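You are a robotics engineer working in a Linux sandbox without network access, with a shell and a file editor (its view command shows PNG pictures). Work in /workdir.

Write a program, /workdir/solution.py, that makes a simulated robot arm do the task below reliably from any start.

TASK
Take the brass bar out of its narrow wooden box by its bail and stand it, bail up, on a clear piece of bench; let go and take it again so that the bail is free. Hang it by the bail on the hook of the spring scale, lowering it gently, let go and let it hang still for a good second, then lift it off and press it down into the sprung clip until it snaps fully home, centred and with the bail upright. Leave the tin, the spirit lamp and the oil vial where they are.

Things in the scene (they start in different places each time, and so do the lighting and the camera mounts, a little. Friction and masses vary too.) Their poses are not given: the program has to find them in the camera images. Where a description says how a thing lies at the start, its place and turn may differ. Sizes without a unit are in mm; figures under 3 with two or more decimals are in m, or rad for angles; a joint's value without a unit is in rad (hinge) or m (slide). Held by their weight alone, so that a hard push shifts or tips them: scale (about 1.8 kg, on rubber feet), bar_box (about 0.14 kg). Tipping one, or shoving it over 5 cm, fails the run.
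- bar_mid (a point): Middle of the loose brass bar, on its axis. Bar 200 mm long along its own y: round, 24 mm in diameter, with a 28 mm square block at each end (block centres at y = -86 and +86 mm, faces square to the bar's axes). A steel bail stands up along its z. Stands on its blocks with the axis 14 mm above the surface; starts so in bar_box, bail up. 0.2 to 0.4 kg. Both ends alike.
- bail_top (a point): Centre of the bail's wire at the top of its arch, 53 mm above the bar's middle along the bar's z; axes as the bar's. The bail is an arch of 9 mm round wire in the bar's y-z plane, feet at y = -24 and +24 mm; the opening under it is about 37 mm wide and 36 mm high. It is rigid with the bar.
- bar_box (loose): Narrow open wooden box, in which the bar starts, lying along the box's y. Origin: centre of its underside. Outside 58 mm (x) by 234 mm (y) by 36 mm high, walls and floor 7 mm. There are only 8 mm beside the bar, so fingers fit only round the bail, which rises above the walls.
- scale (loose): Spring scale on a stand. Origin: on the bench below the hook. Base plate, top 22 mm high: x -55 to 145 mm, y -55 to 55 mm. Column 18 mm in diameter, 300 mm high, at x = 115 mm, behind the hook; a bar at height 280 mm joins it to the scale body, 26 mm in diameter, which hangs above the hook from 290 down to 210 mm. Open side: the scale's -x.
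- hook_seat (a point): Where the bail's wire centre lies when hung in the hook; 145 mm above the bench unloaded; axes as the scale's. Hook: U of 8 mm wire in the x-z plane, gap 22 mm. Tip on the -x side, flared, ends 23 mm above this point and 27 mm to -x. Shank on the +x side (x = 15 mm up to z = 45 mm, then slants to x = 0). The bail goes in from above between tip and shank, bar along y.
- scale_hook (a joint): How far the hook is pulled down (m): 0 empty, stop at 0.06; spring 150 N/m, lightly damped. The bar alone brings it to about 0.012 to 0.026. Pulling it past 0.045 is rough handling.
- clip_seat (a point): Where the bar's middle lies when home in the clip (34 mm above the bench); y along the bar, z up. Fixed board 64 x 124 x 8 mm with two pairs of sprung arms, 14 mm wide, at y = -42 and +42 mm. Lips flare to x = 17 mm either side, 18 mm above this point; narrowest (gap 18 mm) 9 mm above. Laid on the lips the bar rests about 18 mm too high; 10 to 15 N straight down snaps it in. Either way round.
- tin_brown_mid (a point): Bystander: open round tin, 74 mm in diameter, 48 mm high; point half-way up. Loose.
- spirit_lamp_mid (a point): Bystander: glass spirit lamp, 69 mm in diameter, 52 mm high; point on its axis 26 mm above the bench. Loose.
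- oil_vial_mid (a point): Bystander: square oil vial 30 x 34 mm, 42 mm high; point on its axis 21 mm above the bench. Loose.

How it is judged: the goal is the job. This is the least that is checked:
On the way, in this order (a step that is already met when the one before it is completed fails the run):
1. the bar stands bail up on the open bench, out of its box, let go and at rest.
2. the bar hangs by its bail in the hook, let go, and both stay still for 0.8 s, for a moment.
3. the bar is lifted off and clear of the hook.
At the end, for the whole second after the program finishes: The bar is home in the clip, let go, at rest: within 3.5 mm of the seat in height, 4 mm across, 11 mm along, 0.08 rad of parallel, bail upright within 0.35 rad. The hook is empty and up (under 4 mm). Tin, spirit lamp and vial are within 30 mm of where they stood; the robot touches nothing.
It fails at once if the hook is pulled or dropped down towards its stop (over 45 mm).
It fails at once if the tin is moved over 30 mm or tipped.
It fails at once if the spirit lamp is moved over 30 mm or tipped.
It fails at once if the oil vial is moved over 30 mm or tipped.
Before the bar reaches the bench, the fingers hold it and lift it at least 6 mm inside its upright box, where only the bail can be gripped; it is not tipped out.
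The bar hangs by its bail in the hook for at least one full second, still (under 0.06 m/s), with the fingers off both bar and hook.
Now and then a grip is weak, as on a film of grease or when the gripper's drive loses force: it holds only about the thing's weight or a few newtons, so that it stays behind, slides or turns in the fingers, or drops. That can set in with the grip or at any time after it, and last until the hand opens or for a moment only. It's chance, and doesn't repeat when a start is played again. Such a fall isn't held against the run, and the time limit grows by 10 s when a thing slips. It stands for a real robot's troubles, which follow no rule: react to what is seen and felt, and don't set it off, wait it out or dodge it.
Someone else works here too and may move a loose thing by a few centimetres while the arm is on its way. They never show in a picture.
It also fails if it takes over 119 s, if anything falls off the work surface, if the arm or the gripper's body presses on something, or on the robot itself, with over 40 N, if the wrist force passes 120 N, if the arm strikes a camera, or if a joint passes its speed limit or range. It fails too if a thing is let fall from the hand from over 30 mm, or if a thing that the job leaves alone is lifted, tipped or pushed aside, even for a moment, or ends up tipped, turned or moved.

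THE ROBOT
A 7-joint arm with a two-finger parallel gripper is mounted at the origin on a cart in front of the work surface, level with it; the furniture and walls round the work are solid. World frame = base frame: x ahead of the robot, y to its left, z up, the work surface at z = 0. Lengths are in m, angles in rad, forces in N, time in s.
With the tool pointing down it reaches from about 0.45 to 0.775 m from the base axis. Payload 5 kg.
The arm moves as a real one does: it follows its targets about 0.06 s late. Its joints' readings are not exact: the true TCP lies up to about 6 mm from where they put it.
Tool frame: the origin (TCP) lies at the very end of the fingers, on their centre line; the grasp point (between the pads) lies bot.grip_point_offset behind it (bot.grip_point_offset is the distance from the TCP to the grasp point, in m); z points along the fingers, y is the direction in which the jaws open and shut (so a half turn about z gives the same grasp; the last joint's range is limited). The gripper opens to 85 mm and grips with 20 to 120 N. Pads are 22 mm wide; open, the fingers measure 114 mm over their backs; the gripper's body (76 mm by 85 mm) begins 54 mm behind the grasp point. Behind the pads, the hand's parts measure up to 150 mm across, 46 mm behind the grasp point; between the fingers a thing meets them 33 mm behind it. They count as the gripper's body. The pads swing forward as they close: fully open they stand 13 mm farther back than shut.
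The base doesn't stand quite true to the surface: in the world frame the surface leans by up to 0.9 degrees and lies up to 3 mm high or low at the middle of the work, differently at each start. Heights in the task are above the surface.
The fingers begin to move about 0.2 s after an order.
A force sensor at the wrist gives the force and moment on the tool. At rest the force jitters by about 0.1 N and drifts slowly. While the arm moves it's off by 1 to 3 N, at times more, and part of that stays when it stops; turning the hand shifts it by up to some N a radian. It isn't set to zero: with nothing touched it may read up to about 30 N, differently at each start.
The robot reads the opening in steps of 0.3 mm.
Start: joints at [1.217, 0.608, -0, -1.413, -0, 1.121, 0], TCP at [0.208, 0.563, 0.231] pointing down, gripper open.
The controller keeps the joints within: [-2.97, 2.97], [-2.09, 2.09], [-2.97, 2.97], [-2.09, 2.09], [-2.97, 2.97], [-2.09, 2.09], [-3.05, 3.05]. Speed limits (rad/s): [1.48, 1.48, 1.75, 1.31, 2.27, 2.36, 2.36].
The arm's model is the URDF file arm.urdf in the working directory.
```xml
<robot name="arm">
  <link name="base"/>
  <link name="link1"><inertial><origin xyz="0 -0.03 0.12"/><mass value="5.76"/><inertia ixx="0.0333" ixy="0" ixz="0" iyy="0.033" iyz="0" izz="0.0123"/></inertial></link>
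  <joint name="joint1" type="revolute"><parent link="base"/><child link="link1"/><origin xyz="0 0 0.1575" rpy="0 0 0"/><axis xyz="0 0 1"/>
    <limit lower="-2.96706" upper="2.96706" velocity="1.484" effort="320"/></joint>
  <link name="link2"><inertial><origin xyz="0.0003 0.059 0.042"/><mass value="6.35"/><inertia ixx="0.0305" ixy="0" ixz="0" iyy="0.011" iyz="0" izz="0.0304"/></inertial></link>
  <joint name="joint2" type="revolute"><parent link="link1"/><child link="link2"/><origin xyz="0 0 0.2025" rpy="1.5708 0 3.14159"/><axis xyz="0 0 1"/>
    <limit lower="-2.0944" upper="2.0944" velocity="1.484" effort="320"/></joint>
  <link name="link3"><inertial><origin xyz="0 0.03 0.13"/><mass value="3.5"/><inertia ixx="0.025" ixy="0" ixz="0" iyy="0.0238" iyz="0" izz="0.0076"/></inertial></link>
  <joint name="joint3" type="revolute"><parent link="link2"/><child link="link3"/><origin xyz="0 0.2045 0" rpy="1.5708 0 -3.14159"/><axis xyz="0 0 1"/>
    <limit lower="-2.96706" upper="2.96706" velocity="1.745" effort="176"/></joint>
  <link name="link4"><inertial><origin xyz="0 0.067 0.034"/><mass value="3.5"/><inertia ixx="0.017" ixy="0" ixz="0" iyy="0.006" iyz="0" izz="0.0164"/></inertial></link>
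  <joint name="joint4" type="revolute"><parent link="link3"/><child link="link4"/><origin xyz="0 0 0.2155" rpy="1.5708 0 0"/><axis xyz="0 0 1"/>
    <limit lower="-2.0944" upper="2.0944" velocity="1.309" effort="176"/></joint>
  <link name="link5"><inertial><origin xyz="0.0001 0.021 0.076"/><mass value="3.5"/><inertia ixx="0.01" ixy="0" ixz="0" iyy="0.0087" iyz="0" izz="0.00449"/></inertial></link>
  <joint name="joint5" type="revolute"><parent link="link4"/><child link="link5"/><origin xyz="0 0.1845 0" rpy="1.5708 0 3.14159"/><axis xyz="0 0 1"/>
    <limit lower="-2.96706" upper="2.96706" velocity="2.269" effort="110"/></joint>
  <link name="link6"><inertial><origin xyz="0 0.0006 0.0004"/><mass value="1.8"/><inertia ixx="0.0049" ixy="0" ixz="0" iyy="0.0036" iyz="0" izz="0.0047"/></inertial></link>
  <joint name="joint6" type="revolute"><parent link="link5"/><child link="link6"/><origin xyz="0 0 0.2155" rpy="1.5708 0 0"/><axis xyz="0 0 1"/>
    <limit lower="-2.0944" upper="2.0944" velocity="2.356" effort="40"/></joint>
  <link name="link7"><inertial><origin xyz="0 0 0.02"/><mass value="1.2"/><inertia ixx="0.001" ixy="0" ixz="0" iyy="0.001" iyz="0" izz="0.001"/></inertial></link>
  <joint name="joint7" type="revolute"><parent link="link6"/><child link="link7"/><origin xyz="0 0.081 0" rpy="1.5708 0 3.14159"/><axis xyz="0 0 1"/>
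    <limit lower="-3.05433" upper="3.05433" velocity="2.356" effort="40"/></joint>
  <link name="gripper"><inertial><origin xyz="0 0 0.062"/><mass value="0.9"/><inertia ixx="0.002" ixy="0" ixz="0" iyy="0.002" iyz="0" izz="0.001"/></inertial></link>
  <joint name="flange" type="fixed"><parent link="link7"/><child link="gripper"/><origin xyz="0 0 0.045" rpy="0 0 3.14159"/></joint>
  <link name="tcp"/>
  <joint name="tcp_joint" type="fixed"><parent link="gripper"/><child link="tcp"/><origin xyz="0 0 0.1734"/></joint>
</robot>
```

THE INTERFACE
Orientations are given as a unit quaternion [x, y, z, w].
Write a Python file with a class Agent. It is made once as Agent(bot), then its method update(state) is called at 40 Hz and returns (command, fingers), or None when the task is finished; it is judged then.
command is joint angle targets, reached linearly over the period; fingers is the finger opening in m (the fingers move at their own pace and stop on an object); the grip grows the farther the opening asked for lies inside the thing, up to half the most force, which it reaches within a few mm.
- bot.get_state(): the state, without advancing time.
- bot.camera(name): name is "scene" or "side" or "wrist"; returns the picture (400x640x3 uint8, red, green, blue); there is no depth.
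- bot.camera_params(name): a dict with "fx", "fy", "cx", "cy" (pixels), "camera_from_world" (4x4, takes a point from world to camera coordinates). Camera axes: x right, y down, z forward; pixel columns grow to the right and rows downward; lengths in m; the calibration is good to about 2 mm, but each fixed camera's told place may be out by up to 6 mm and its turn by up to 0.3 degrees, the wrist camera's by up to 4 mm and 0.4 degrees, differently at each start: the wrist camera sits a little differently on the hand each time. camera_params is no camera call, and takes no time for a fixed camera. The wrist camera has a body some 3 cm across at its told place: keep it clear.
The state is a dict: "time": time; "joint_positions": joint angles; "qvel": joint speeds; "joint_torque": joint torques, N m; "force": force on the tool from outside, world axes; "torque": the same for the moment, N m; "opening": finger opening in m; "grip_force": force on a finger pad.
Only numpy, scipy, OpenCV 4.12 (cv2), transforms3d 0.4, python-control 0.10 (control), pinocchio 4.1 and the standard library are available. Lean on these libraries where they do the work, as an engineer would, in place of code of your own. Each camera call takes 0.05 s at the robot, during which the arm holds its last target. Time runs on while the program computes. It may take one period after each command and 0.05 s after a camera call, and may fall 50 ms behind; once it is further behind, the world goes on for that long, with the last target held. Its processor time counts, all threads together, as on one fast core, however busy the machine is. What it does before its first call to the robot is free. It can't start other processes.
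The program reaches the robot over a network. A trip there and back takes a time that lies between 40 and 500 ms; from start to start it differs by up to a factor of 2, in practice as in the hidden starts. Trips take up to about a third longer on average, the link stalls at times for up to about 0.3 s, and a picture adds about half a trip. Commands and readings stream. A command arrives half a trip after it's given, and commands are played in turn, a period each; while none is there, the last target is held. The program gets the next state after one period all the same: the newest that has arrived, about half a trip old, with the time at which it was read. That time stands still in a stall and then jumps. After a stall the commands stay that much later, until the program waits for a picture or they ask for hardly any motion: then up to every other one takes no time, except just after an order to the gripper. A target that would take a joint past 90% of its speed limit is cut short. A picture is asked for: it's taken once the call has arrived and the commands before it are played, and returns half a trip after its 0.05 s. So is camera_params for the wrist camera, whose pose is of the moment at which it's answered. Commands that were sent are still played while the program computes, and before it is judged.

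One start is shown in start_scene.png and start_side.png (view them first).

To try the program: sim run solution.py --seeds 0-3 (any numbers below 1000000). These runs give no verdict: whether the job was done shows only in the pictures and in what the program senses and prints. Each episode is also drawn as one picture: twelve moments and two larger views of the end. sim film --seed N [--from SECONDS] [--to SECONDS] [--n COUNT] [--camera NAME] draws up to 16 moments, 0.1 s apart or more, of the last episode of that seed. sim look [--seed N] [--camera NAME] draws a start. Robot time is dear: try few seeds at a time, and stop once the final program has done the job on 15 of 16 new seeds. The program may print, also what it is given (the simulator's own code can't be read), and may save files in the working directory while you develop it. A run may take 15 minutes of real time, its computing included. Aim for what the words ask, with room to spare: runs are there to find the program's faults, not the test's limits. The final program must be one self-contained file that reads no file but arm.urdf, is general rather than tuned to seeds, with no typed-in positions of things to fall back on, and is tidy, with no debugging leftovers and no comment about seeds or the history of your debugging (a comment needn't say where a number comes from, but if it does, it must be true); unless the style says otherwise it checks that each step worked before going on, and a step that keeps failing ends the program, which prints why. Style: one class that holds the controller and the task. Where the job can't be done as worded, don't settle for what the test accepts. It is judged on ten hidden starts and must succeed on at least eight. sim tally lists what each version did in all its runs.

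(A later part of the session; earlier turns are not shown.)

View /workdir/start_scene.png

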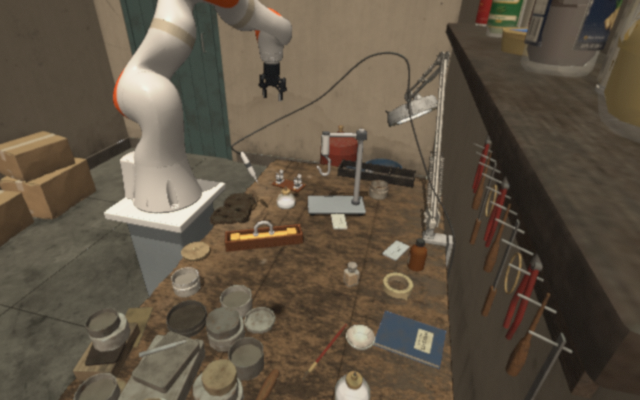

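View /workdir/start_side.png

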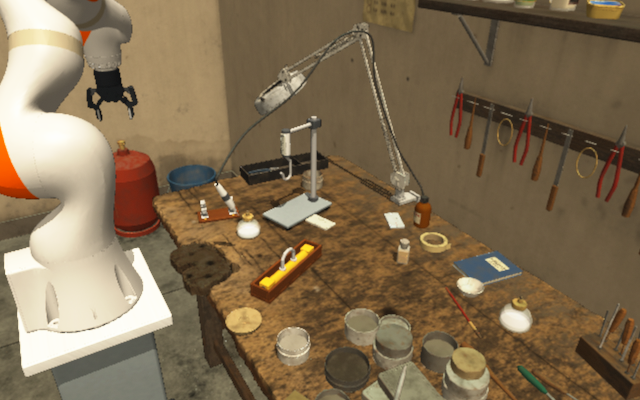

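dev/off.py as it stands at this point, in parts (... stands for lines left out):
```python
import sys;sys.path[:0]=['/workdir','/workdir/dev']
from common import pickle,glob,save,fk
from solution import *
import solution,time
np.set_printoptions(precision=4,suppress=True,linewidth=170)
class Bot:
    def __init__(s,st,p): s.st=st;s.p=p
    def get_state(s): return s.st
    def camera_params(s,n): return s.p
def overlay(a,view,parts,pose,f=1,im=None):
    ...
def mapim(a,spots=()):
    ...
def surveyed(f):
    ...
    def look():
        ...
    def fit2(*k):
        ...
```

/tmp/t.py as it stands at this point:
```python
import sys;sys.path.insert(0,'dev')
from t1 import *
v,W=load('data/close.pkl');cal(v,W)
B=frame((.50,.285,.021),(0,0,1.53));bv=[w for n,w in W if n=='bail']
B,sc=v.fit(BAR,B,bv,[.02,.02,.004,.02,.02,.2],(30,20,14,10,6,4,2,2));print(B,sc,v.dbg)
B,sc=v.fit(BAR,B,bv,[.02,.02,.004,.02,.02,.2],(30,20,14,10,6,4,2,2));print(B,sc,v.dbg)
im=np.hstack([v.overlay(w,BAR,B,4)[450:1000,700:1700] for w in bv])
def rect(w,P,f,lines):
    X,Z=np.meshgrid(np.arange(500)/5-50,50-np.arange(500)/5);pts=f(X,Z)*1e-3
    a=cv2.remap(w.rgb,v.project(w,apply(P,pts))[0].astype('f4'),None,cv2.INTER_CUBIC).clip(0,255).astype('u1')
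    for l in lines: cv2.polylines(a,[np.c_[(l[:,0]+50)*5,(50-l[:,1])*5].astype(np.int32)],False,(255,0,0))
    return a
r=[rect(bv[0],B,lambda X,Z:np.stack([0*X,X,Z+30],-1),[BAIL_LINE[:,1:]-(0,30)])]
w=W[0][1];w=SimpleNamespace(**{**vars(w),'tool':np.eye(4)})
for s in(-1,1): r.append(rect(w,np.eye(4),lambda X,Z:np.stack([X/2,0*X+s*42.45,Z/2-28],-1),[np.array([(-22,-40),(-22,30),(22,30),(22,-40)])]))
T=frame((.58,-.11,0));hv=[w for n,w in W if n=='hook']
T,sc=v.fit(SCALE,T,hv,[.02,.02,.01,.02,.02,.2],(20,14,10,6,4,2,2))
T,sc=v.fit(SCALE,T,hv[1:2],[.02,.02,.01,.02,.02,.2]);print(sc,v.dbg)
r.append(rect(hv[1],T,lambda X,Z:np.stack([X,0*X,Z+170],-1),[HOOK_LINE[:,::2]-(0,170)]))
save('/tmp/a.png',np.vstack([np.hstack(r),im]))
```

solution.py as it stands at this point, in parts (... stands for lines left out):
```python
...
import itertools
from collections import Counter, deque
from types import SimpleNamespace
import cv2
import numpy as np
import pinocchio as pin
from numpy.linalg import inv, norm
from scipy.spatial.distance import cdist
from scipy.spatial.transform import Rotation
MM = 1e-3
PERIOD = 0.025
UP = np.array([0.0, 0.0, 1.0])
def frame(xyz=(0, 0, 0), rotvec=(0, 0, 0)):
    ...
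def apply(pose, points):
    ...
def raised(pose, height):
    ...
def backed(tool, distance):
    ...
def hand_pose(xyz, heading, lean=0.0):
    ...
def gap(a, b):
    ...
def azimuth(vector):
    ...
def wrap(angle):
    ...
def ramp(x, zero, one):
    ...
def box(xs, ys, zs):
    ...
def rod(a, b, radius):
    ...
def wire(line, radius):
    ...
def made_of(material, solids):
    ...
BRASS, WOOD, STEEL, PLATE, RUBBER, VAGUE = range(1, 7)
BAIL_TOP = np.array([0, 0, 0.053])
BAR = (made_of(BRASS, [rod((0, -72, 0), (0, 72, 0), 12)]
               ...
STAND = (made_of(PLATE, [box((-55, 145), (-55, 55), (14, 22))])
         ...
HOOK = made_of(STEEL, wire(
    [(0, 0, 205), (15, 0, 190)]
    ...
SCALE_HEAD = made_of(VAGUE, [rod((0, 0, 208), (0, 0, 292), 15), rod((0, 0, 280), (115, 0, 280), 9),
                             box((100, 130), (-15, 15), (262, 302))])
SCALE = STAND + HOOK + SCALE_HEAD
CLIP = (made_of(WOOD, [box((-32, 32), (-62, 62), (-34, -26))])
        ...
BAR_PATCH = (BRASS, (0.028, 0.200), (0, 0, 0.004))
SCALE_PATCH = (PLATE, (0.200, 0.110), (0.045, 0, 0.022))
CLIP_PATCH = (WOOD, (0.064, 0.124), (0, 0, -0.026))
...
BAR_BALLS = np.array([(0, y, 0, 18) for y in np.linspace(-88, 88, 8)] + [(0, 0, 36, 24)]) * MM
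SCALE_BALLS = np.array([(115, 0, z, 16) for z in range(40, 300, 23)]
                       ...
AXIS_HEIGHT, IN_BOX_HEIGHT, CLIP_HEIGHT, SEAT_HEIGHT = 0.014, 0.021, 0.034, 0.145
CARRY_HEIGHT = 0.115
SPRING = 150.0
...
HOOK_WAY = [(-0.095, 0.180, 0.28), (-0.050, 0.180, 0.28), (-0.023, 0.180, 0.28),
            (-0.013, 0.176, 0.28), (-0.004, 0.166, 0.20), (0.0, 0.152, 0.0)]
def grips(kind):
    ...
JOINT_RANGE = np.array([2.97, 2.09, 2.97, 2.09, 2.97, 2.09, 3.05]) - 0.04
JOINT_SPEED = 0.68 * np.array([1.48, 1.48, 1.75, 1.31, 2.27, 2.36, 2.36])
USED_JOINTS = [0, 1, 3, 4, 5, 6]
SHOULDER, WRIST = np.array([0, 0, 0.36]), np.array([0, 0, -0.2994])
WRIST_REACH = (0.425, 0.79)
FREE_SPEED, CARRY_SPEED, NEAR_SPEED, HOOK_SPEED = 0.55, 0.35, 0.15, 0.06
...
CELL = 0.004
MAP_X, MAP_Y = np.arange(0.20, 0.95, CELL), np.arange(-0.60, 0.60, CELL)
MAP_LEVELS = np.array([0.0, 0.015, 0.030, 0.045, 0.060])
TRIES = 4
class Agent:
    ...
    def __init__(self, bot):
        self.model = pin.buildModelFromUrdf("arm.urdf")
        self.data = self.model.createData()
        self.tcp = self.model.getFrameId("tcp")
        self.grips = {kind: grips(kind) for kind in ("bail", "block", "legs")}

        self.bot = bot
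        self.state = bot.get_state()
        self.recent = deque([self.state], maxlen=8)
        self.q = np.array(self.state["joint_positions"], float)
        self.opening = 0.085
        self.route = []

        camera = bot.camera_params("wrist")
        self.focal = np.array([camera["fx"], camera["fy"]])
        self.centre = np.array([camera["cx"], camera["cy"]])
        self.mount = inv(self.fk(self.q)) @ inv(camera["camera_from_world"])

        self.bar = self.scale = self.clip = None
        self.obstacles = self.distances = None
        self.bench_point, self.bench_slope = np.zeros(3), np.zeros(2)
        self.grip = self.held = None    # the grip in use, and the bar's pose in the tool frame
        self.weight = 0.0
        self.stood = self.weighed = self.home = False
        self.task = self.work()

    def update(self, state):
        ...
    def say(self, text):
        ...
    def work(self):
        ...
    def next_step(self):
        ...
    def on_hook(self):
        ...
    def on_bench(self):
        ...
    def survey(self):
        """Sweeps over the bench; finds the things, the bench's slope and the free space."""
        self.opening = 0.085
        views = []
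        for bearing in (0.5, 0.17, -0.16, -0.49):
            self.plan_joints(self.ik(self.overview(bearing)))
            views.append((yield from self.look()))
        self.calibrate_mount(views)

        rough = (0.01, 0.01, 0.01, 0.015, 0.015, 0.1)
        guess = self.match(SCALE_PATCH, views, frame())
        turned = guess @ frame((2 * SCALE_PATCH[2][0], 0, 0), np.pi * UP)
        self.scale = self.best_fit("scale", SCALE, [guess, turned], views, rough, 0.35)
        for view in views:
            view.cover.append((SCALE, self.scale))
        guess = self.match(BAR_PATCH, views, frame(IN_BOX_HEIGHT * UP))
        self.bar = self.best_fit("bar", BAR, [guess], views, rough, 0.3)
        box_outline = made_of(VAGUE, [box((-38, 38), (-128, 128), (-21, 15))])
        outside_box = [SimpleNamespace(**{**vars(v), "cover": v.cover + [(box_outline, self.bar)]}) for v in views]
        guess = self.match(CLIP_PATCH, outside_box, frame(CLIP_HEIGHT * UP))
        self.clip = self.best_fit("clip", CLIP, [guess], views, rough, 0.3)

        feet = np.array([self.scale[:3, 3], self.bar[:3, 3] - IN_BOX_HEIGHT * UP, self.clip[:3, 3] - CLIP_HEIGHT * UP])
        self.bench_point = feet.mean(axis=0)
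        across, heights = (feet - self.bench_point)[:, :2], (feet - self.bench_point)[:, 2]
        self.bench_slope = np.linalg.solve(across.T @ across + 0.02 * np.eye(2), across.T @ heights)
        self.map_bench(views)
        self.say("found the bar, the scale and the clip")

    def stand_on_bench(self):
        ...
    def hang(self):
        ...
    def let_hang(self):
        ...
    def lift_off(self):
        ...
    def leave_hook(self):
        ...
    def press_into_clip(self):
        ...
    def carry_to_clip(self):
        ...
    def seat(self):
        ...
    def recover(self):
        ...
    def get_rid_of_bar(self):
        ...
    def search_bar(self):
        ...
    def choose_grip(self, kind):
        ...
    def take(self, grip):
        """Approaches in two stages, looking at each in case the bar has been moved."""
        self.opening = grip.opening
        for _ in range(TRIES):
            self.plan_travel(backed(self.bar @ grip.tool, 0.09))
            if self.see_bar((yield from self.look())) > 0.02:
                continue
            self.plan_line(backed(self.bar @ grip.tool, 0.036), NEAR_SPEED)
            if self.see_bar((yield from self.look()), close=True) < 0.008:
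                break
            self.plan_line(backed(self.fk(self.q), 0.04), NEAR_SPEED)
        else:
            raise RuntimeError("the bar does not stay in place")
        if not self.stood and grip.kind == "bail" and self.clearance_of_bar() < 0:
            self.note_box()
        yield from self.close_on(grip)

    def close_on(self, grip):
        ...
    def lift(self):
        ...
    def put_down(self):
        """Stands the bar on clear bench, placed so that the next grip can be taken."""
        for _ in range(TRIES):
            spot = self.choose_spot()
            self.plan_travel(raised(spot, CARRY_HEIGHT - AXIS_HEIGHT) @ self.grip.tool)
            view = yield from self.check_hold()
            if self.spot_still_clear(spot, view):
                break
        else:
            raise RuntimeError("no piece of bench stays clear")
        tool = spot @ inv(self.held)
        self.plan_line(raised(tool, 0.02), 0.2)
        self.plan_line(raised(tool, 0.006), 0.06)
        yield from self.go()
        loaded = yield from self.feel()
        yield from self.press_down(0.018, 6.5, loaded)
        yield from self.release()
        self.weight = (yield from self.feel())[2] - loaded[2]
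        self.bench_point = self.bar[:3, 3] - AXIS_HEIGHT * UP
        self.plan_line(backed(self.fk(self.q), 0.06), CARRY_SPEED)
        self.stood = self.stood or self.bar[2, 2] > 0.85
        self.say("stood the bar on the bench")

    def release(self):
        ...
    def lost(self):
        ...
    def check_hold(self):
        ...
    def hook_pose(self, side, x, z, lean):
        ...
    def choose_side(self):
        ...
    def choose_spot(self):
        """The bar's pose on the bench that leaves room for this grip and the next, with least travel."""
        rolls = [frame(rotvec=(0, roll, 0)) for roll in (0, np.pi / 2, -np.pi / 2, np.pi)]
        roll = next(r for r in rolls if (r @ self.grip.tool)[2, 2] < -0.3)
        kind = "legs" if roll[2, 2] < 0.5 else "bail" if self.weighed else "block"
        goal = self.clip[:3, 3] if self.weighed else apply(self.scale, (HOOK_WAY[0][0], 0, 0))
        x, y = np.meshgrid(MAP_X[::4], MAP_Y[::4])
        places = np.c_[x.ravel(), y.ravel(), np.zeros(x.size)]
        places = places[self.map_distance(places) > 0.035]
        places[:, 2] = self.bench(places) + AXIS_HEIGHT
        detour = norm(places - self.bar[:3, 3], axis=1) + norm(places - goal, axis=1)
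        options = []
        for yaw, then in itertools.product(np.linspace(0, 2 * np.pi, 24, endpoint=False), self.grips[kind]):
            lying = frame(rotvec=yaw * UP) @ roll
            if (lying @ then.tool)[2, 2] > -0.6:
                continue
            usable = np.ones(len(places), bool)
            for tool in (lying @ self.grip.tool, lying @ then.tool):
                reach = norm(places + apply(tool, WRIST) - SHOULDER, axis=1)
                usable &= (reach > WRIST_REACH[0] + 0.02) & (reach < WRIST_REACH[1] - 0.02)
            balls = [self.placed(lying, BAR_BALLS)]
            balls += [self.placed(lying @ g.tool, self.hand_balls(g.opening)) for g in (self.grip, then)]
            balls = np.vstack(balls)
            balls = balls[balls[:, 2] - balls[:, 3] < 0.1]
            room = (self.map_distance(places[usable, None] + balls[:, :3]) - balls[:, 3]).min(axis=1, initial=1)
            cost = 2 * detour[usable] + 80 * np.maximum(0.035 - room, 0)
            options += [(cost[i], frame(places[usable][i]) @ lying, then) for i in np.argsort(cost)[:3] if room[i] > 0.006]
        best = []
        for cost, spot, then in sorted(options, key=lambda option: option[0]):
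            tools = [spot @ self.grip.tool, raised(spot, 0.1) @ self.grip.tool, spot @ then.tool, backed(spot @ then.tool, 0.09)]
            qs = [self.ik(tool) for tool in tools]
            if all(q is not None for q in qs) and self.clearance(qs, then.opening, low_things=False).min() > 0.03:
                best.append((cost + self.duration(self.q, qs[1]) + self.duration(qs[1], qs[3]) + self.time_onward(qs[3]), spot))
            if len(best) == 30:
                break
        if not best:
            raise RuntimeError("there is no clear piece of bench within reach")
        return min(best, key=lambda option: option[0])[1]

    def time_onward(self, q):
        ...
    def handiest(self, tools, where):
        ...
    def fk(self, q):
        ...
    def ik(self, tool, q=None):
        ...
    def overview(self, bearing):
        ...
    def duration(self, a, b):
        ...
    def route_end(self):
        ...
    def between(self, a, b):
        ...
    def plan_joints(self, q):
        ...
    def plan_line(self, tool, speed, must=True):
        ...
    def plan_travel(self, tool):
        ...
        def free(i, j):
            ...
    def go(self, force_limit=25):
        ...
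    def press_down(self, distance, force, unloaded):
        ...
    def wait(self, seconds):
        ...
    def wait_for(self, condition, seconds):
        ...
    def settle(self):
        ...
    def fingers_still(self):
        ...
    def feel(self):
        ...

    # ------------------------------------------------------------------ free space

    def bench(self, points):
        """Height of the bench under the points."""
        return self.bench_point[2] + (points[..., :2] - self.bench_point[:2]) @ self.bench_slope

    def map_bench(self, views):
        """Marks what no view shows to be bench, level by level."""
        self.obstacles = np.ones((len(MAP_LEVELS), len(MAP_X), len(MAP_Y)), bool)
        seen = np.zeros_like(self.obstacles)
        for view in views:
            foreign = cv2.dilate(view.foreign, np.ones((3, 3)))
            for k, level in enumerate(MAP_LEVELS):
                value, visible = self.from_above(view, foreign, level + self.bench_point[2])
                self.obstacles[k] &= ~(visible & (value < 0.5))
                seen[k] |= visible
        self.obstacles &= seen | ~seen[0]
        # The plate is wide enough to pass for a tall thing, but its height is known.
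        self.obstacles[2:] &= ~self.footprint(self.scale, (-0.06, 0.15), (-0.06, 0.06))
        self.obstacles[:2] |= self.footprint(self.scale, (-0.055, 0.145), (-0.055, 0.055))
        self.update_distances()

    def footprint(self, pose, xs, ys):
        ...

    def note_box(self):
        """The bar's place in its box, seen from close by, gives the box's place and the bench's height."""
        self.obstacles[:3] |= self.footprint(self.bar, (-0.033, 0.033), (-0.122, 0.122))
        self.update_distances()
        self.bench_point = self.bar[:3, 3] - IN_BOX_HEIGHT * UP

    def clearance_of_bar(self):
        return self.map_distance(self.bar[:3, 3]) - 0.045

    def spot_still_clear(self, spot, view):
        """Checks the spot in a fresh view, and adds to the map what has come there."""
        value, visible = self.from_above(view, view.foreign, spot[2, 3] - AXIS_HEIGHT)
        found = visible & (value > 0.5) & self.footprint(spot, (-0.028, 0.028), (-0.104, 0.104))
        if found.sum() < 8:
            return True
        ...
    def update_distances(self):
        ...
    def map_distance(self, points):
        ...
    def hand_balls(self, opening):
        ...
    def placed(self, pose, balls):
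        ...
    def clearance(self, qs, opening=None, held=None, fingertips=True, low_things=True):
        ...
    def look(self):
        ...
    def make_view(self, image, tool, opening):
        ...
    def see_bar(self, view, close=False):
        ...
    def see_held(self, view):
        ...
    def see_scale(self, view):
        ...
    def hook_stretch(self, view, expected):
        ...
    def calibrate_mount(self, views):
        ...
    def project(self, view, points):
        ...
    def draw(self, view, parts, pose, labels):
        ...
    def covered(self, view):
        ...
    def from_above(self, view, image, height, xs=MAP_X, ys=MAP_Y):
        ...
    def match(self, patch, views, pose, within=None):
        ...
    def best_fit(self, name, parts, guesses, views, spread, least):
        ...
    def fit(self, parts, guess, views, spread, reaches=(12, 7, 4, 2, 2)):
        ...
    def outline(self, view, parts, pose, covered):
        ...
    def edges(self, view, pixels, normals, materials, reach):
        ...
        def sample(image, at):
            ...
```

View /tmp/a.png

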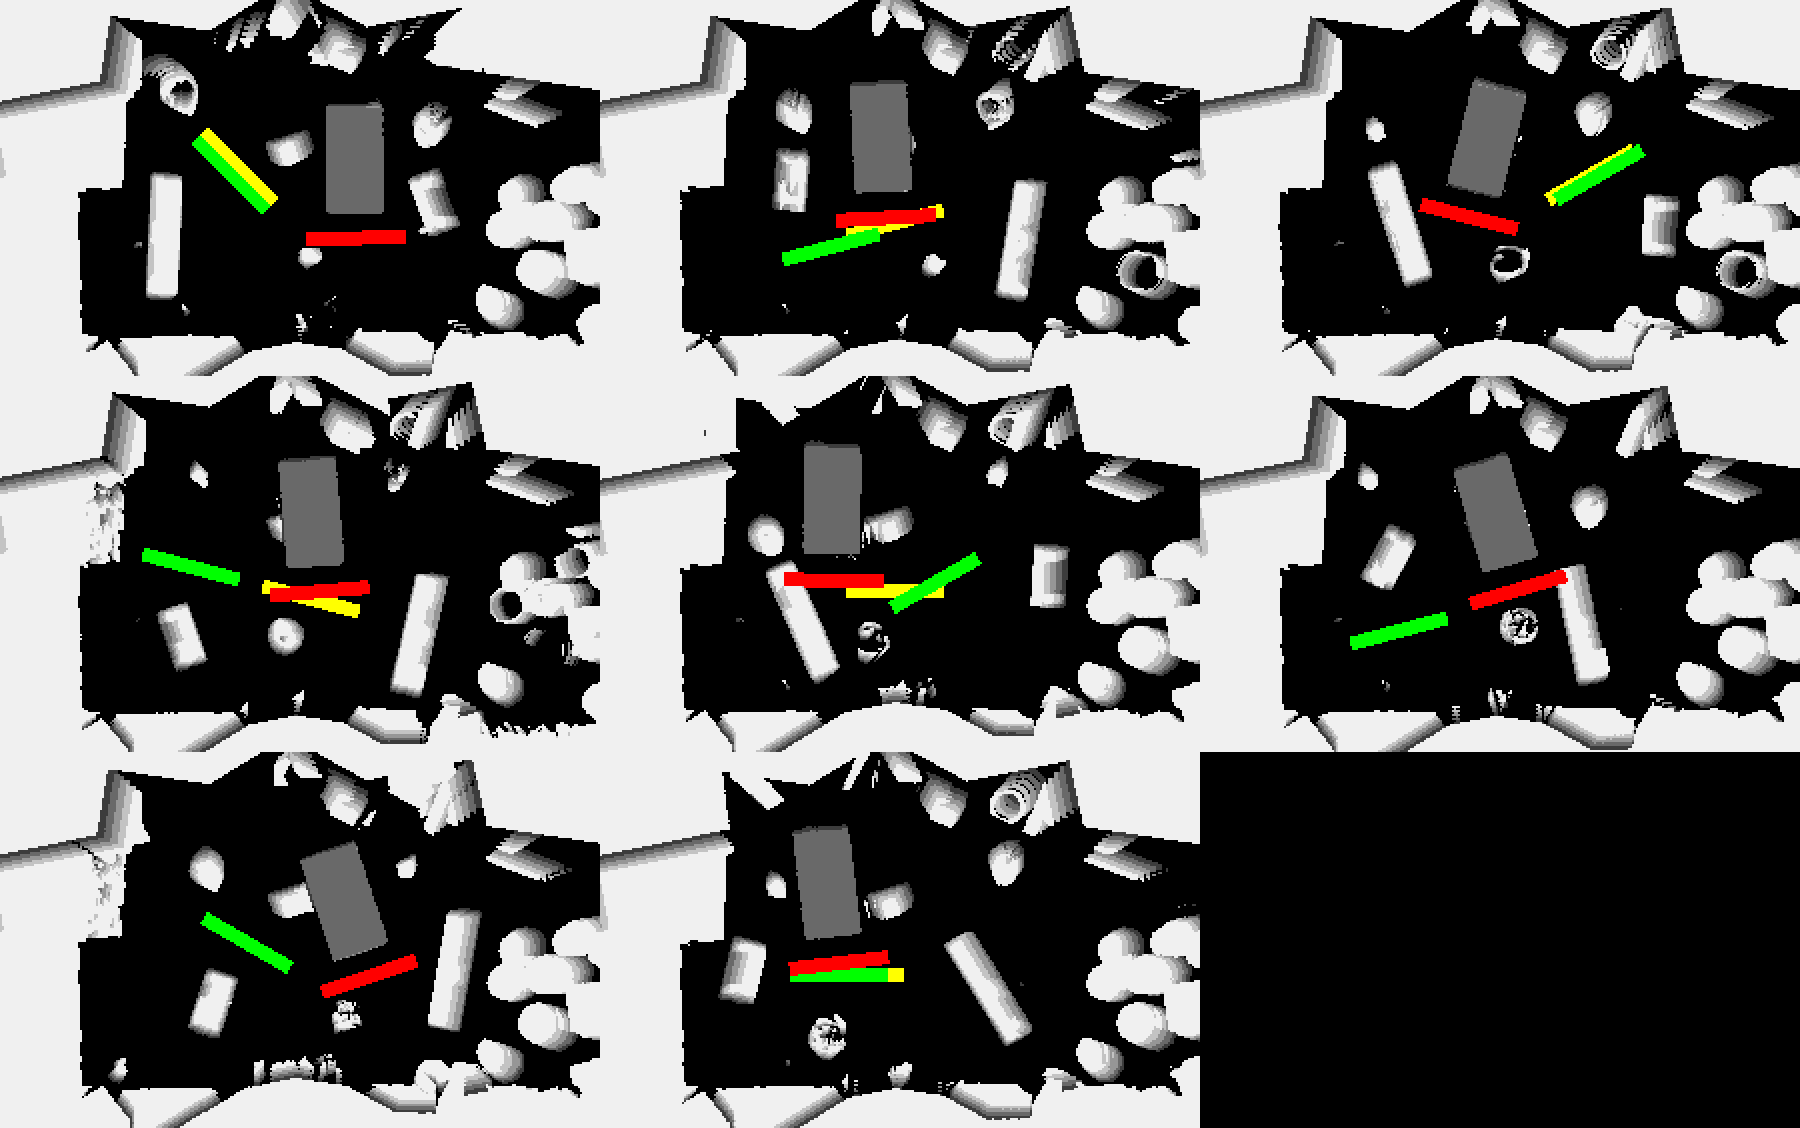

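```bash
cd /workdir; python - <<'E'
s=open('solution.py').read()
a=s.index("        feet = np.array([self.scale");b=s.index("        self.map_bench(views)")
s=s[:a]+"""        # Heights found from so far up are worse than the known ones.
        self.scale, self.bar, self.clip = (
            frame((*pose[:2, 3], height), (azimuth(pose[:3, 1]) - np.pi / 2) * UP)
            for pose, height in ((self.scale, 0), (self.bar, IN_BOX_HEIGHT), (self.clip, CLIP_HEIGHT)))
"""+s[b:]
s=s.replace("finds the things, the bench's slope and the free space","finds the things and the free space")
s=s.replace("        self.bench_point, self.bench_slope = np.zeros(3), np.zeros(2)\n","        self.bench_samples = []\n        self.bench_point, self.bench_slope = np.zeros(3), np.zeros(2)\n")
s=s.replace("self.bench_point = self.bar[:3, 3] - AXIS_HEIGHT * UP","self.note_bench(self.bar[:3, 3] - AXIS_HEIGHT * UP)")
s=s.replace("self.bench_point = self.bar[:3, 3] - IN_BOX_HEIGHT * UP","self.note_bench(self.bar[:3, 3] - IN_BOX_HEIGHT * UP)")
s=s.replace('''    def map_bench(self''','''    def note_bench(self, point):
        """Adds a point measured on the bench to its plane."""
        self.bench_samples.append(point)
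        self.bench_point = np.mean(self.bench_samples, axis=0)
        offsets = self.bench_samples - self.bench_point
        across = offsets[:, :2]
        self.bench_slope = np.linalg.solve(across.T @ across + 0.015 * np.eye(2), across.T @ offsets[:, 2])

    def map_bench(self''')
s=s.replace("level + self.bench_point[2])","level)")
s=s.replace('''        if not self.stood and grip.kind == "bail" and self.clearance_of_bar() < 0:
''','''        if not self.bench_samples:
''')
s=s.replace('''    def clearance_of_bar(self):
        return self.map_distance(self.bar[:3, 3]) - 0.045

''','')
s=s.replace("raised(tool, 0.006), 0.06)","raised(tool, 0.008), 0.06)").replace("press_down(0.018, 6.5","press_down(0.022, 6.5").replace("if room[i] > 0.006","if room[i] > 0.012")
open('solution.py','w').write(s)
E
cat > dev/wrap.py <<'E'
_Base=Agent
class Agent(_Base):
    FAULT=None
    def __init__(s,bot):
        s.L=[];s.S=[];s.FITS=[];s.EV=[];super().__init__(bot);s.mount0=s.mount.copy()
    def make_view(s,image,tool,opening):
        v=super().make_view(image,tool,opening);v.idx=len(s.S);s.S.append(dict(im=image,tool=tool,opening=opening,t=s.state['time'],st=s.state,q=s.q.copy()));return v
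    def best_fit(s,name,parts,guesses,views,spread,least):
        return super().best_fit(name,parts,guesses,views,spread,least)
    def fit(s,parts,guess,views,spread,*k):
        r=super().fit(parts,guess,views,spread,*k)
        n={id(BAR):'BAR',id(SCALE):'SCALE',id(CLIP):'CLIP',id(HOOK):'HOOK'}.get(id(parts),'other')
        s.FITS.append(dict(n=n,guess=guess,pose=r[0],score=r[1],views=[v.idx for v in views],spread=spread,held=s.held));return r
    def say(s,t):
        s.EV.append((s.state['time'],t));super().say(t)
    def where(s):
        g=s.task;n=[]
        while g is not None and hasattr(g,'gi_code'): n.append(g.gi_code.co_name);g=g.gi_yieldfrom
        return '/'.join(n[1:])
    def dump(s):
        import pickle,time
        n=f'data/r{int(time.time()*1000)%100000000}.pkl';print(n)
        pickle.dump(dict(L=s.L,S=s.S,F=s.FITS,EV=s.EV,mount=s.mount,mount0=s.mount0,focal=s.focal,centre=s.centre,obs=s.obstacles,scale=s.scale,clip=s.clip,bench=s.bench_samples),open(n,'wb'))
    def update(s,st):
        try: r=super().update(st)
        except Exception:
            import traceback;traceback.print_exc();r=None
        w=s.where();s.L.append((st,s.q.copy(),s.opening,w,s.grip.kind if s.grip else None))
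        if r is None or st['time']>127: s.dump();return None
        if s.FAULT: r=s.FAULT(r,w,st)
        return r
E
cat > dev/go.sh <<'E'
#!/bin/bash
cd /workdir; cat solution.py dev/wrap.py $2 > dev/logged.py; sim run dev/logged.py --seeds $1
E
chmod +x dev/go.sh; dev/go.sh 0
```

```text
seed 0: ran (79.19 s, 1.27 s of it while the program computed)
  peaks (forces smoothed over 0.04 s; joint_speed as a share of its limit): {'wrist_N': 71.48, 'joint_speed': 0.69}
  printed:
       4.7 s  found the bar, the scale and the clip
      18.8 s  stood the bar on the bench
      23.8 s  hang failed: the bar has left the fingers
      29.0 s  found the bar again
      40.1 s  stood the bar on the bench
      51.1 s  hung the bar (2.8 N)
      53.3 s  the bar has hung still
      58.4 s  lifted the bar off the hook
      64.1 s  stood the bar on the bench
      77.7 s  the bar lies 0.1 mm across, 2.1 mm along and 1.6 mm above the seat
      77.7 s  done: the bar has been weighed and is home in the clip
    data/r18427279.pkl
seed 0 drawn, picture: /workdir/pics/film_12_0.png
1 run
```

```bash
cd /workdir; cat > dev/show.py <<'E'
import sys;sys.path[:0]=['/workdir','/workdir/dev']
from off import *
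def load(f):
    d=pickle.load(open(f,'rb'));s=d['S'][0]
    a=Agent(Bot(s['st'],dict(fx=1,fy=1,cx=0,cy=0,camera_from_world=np.eye(4))));a.focal=d['focal'];a.centre=d['centre'];a.mount=d['mount'];return a,d
def pics(f,lo=4,hi=99,out='/tmp/a.png',sc=.62,cols=5):
    a,d=load(f);o=[]
    for i,s in enumerate(d['S']):
        if not lo<=i<hi: continue
        v=a.make_view(s['im'],s['tool'],s['opening']);im=s['im'].copy();txt=''
        for n in('BAR','SCALE','CLIP','HOOK'):
            F=[x for x in d['F'] if x['n']==n and i in x['views']]
            if F:
                x=max(F,key=lambda x:x['score']);overlay(a,v,getattr(solution,n),x['pose'],im=im);txt+=' %s %.2f'%(n,x['score'])
                if n=='BAR': v.cover.append((BAR,x['pose']))
                D=inv(F[0]['guess'])@x['pose']
                print(i,'%.1f'%s['t'],n,'%.2f'%x['score'],len(F),np.round(x['pose'][:3,3]*1e3,1),'d',np.round(D[:3,3]*1e3,1),np.round(pin.log3(D[:3,:3])*57.3,1))
        cv2.putText(im,'%d %.1f'%(i,s['t'])+txt,(5,390),0,.8,(255,255,0),2);o.append(im)
    o+=[o[0]*0]*(-len(o)%cols)
    save(out,cv2.resize(np.vstack([np.hstack(o[i:i+cols]) for i in range(0,len(o),cols)]),None,fx=sc,fy=sc,interpolation=cv2.INTER_AREA))
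def trace(f,t0,t1,k=4):
    d=pickle.load(open(f,'rb'))
    for st,q,g,w,kind in d['L'][::k]:
        if t0<=st['time']<=t1:
            T=fk(st['joint_positions']);print('%.2f'%st['time'],np.round(T[:3,3]*1e3,1),'%.1f'%(fk(q)[2,3]*1e3),np.round(st['force'],1),np.round(st['torque']@T[:3,:3],2),'%.1f %.0f'%(st['opening']*1e3,st['grip_force']),w[-40:])
def phases(f):
    d=pickle.load(open(f,'rb'));last=None;f0=None
    for w,g in itertools.groupby(d['L'],key=lambda l:l[3]):
        g=list(g);F=np.array([l[0]['force'] for l in g])
        if len(g)>2: print('%.1f %.1f %s dF %.0f'%(g[0][0]['time'],len(g)*.025,w,norm(F-d['L'][0][0]['force'],axis=1).max()))
if __name__=='__main__':
    f='data/'+sys.argv[2]+'.pkl';globals()[sys.argv[1]](f,*[eval(x) for x in sys.argv[3:]])
E
python dev/show.py pics r18427279; python dev/show.py phases r18427279
```

View /tmp/a.png

View /workdir/pics/film_12_0.png

```text
4 7.0 BAR 0.98 2 [481.9 267.1  27.7] d [ 4.1 -2.7  6.7] [ 0.8  1.5 -0.4]
5 8.0 BAR 0.94 2 [481.8 266.5  27.8] d [ 0.6 -0.1  0.1] [ 0.1  0.  -0. ]
6 12.0 BAR 0.94 1 [615.9 119.2 122.4] d [ 0.5 -0.6  0.6] [-2.5 -0.6  0.1]
7 14.0 BAR 0.96 1 [ 424.2 -168.5  122.7] d [-0.2  0.1  0.3] [-0.4  0.3 -0.1]
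8 20.2 BAR 0.94 2 [ 425.2 -167.2   12.8] d [ 0.9  1.1 -5.2] [-0.3  0.1  0.3]
9 21.3 BAR 0.91 2 [ 424.2 -170.5   15.2] d [-0.1 -3.5  2.5] [-0.   0.1 -0.1]
10 27.9 BAR 0.84 9 [ 428.1 -161.8   22.6] d [-0.3  2.2  4.6] [ 4.5  0.3 -2.6]
11 29.0 BAR 0.84 9 [ 428.1 -161.8   22.6] d [-0.3  2.2  4.6] [ 4.5  0.3 -2.6]
12 31.1 BAR 0.96 2 [ 425.8 -168.4   16.4] d [-0.5 -7.5 -5.6] [-3.5 -1.  -0.1]
13 32.2 BAR 0.93 2 [ 424.9 -168.3   15.9] d [-1.  -0.2 -0.5] [-0.3 -0.1 -0. ]
14 35.7 BAR 0.95 1 [ 391.8 -231.9  119.8] d [-0.2  0.1  1. ] [ 1.2  0.2 -0. ]
15 41.8 BAR 0.95 2 [ 390.3 -230.4   11.4] d [-2.1  1.1 -5.1] [ 0.7 -0.4  0.4]
16 42.8 BAR 0.95 2 [ 390.5 -228.3   14.3] d [-0.3  2.1  2.9] [ 0.  -0.1  0.1]
17 46.4 BAR 0.95 1 [ 474.2 -110.6  128.4] d [ 0.1 -0.8 -0.7] [ 0.  -0.2 -0. ]
17 46.4 SCALE 0.86 2 [ 582.4 -113.5   -1.4] d [-1.6 -4.9 -1.4] [ 1.4 -0.4  0.1]
18 47.2 BAR 0.94 1 [ 517.  -117.5  127.3] d [ 0.  -0.   0.1] [ 0.1  0.  -0. ]
18 47.2 SCALE 0.77 2 [ 581.8 -111.8   -0.8] d [-0.6  1.7  0.6] [-0.   0.1 -0.3]
19 50.5 BAR 0.86 1 [ 581.2 -113.5   72.8] d [-0.2  0.1  0.1] [-0.1 -0.  -0.1]
19 50.5 HOOK 0.81 2 [ 581.1 -111.2  -21. ] d [ -0.8   0.2 -20.2] [-0. -0. -0.]
20 51.6 BAR 0.84 2 [ 580.4 -113.2   74.9] d [-0.8  0.4  2.1] [-0.6 -0.1  0.5]
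21 52.2 BAR 0.83 2 [ 580.5 -113.1   75.6] d [0.2 0.  0.7] [-0.2 -0.2 -0.7]
22 52.7 BAR 0.83 2 [ 580.6 -113.1   75.4] d [ 0.  -0.  -0.1] [ 0.  -0.   0.3]
23 53.3 BAR 0.83 2 [ 580.6 -113.1   75.4] d [-0. -0. -0.] [ 0. -0. -0.]
24 55.9 BAR 0.85 1 [ 581.5 -114.2   97.7] d [ 0.2 -0.1 -0.4] [ 0.5 -0.2  0. ]
24 55.9 SCALE 0.86 2 [ 582.  -112.4   -0.8] d [ 0.2 -0.5  0. ] [-0.2 -0.3  0.6]
25 58.4 BAR 0.97 1 [ 471.2 -117.   127.4] d [ 0.1 -0.   0.4] [0.9 0.1 0.1]
25 58.4 HOOK 0.82 2 [ 582.3 -112.4    1.2] d [0.3 0.  2. ] [-0.  0. -0.]
26 59.6 BAR 0.95 1 [ 392.3 -232.   117. ] d [-0.   0.1 -1.1] [ 0.2  0.1 -0. ]
27 65.8 BAR 0.95 2 [ 396.3 -233.7   15.7] d [ 4.6 -0.5  0.5] [ 0.1 -0.4 -0.2]
28 66.9 BAR 0.95 2 [ 395.5 -234.3   16.3] d [-0.6 -0.7  0.6] [-0.1 -0.3  0. ]
29 72.0 BAR 0.95 1 [ 551.3 -198.1  115. ] d [-0.2 -0.   0. ] [ 1.5  0.2 -0.1]
29 72.0 CLIP 0.88 1 [ 542.9 -273.1   33.1] d [ 2.3 -3.7 -0.9] [ 0.   0.  -0.2]
30 73.2 BAR 0.95 1 [ 542.9 -273.2   61.2] d [0.1 0.  0.1] [ 0.7 -0.2  0.1]
31 77.7 BAR 0.87 2 [ 544.9 -271.9   34.6] d [-0.4  2.4 -1.7] [ 0.3 -0.3  0.2]
31 77.7 CLIP 0.95 1 [ 543.  -272.5   33. ] d [-0.5  0.3 -0.1] [0.  0.  0.3]
0.1 1.2 survey/look/go dF 10
1.3 0.6 survey/look/go dF 10
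2.3 0.6 survey/look/go dF 12
3.3 0.6 survey/look/go dF 14
4.3 1.5 stand_on_bench/take/look/go dF 17
6.6 0.6 stand_on_bench/take/look/go dF 10
7.6 0.7 stand_on_bench/take/close_on/go dF 11
8.7 0.2 stand_on_bench/take/close_on/settle/wait_for dF 10
8.9 0.9 stand_on_bench/take/close_on/wait_for dF 11
9.8 1.8 stand_on_bench/put_down/check_hold/look/go dF 12
11.7 1.5 stand_on_bench/put_down/check_hold/look/go dF 8
13.6 0.9 stand_on_bench/put_down/go dF 6
14.9 0.2 stand_on_bench/put_down/feel/settle/wait_for dF 4
15.1 0.2 stand_on_bench/put_down/feel/wait dF 3
15.3 2.3 stand_on_bench/put_down/press_down dF 3
17.6 0.3 stand_on_bench/put_down/press_down/go dF 70
17.9 0.7 stand_on_bench/put_down/release/wait_for dF 69
18.6 0.2 stand_on_bench/put_down/feel/wait dF 1
18.8 1.0 hang/take/look/go dF 9
19.8 0.7 hang/take/look/go dF 7
20.9 0.7 hang/take/close_on/go dF 6
22.0 0.2 hang/take/close_on/settle/wait_for dF 5
22.1 0.8 hang/take/close_on/wait_for dF 32
22.9 0.9 hang/check_hold/look/go dF 12
23.8 0.3 recover/settle/wait_for dF 8
24.1 0.8 recover/release/wait_for dF 6
24.8 2.5 recover/search_bar/look/go dF 16
27.3 0.6 recover/search_bar/look/go dF 18
28.4 1.2 stand_on_bench/take/look/go dF 22
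30.6 0.7 stand_on_bench/take/look/go dF 17
31.8 0.8 stand_on_bench/take/close_on/go dF 17
33.0 0.2 stand_on_bench/take/close_on/settle/wait_for dF 17
33.1 0.8 stand_on_bench/take/close_on/wait_for dF 17
34.0 1.3 stand_on_bench/put_down/check_hold/look/go dF 19
35.3 0.9 stand_on_bench/put_down/go dF 22
36.6 0.2 stand_on_bench/put_down/feel/settle/wait_for dF 17
36.7 0.2 stand_on_bench/put_down/feel/wait dF 17
36.9 2.0 stand_on_bench/put_down/press_down dF 17
38.9 0.3 stand_on_bench/put_down/press_down/go dF 76
39.2 0.7 stand_on_bench/put_down/release/wait_for dF 75
39.9 0.2 stand_on_bench/put_down/feel/wait dF 16
40.1 1.2 hang/take/look/go dF 23
41.4 0.7 hang/take/look/go dF 17
42.5 0.7 hang/take/close_on/go dF 18
43.5 0.2 hang/take/close_on/settle/wait_for dF 17
43.7 0.8 hang/take/close_on/wait_for dF 20
44.5 1.5 hang/check_hold/look/go dF 21
46.0 0.4 hang/check_hold/look/go dF 16
46.8 2.8 hang/check_hold/look/go dF 17
50.1 0.6 hang/release/wait_for dF 16
51.1 0.2 let_hang/wait dF 16
51.2 0.2 let_hang/wait dF 16
51.8 0.2 let_hang/wait dF 16
52.4 0.2 let_hang/wait dF 16
52.9 0.2 lift_off/close_on/go dF 16
53.5 0.2 lift_off/close_on/settle/wait_for dF 16
53.8 0.8 lift_off/close_on/wait_for dF 16
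54.5 0.9 lift_off/leave_hook/check_hold/look/go dF 16
55.5 2.1 lift_off/leave_hook/check_hold/look/go dF 17
58.0 0.7 lift_off/put_down/check_hold/look/go dF 17
59.2 0.9 lift_off/put_down/go dF 17
60.5 0.2 lift_off/put_down/feel/settle/wait_for dF 16
60.7 0.2 lift_off/put_down/feel/wait dF 16
60.9 2.1 lift_off/put_down/press_down dF 16
63.0 0.3 lift_off/put_down/press_down/go dF 58
63.3 0.6 lift_off/put_down/release/wait_for dF 57
63.9 0.2 lift_off/put_down/feel/wait dF 16
64.1 1.3 press_into_clip/take/look/go dF 18
65.4 0.7 press_into_clip/take/look/go dF 19
66.5 0.7 press_into_clip/take/close_on/go dF 17
67.6 0.2 press_into_clip/take/close_on/settle/wait_for dF 17
67.8 0.8 press_into_clip/take/close_on/wait_for dF 18
68.6 3.0 press_into_clip/carry_to_clip/check_hold/look/go dF 19
71.6 0.7 press_into_clip/carry_to_clip/check_hold/look/go dF 20
72.8 0.3 press_into_clip/go dF 16
73.5 0.2 press_into_clip/feel/settle/wait_for dF 15
73.6 0.2 press_into_clip/feel/wait dF 15
73.8 0.9 press_into_clip/go dF 16
74.7 1.1 press_into_clip/press_down dF 21
75.8 0.3 press_into_clip/press_down/go dF 54
76.1 0.7 press_into_clip/release/wait_for dF 52
76.8 0.5 press_into_clip/look/go dF 16
```

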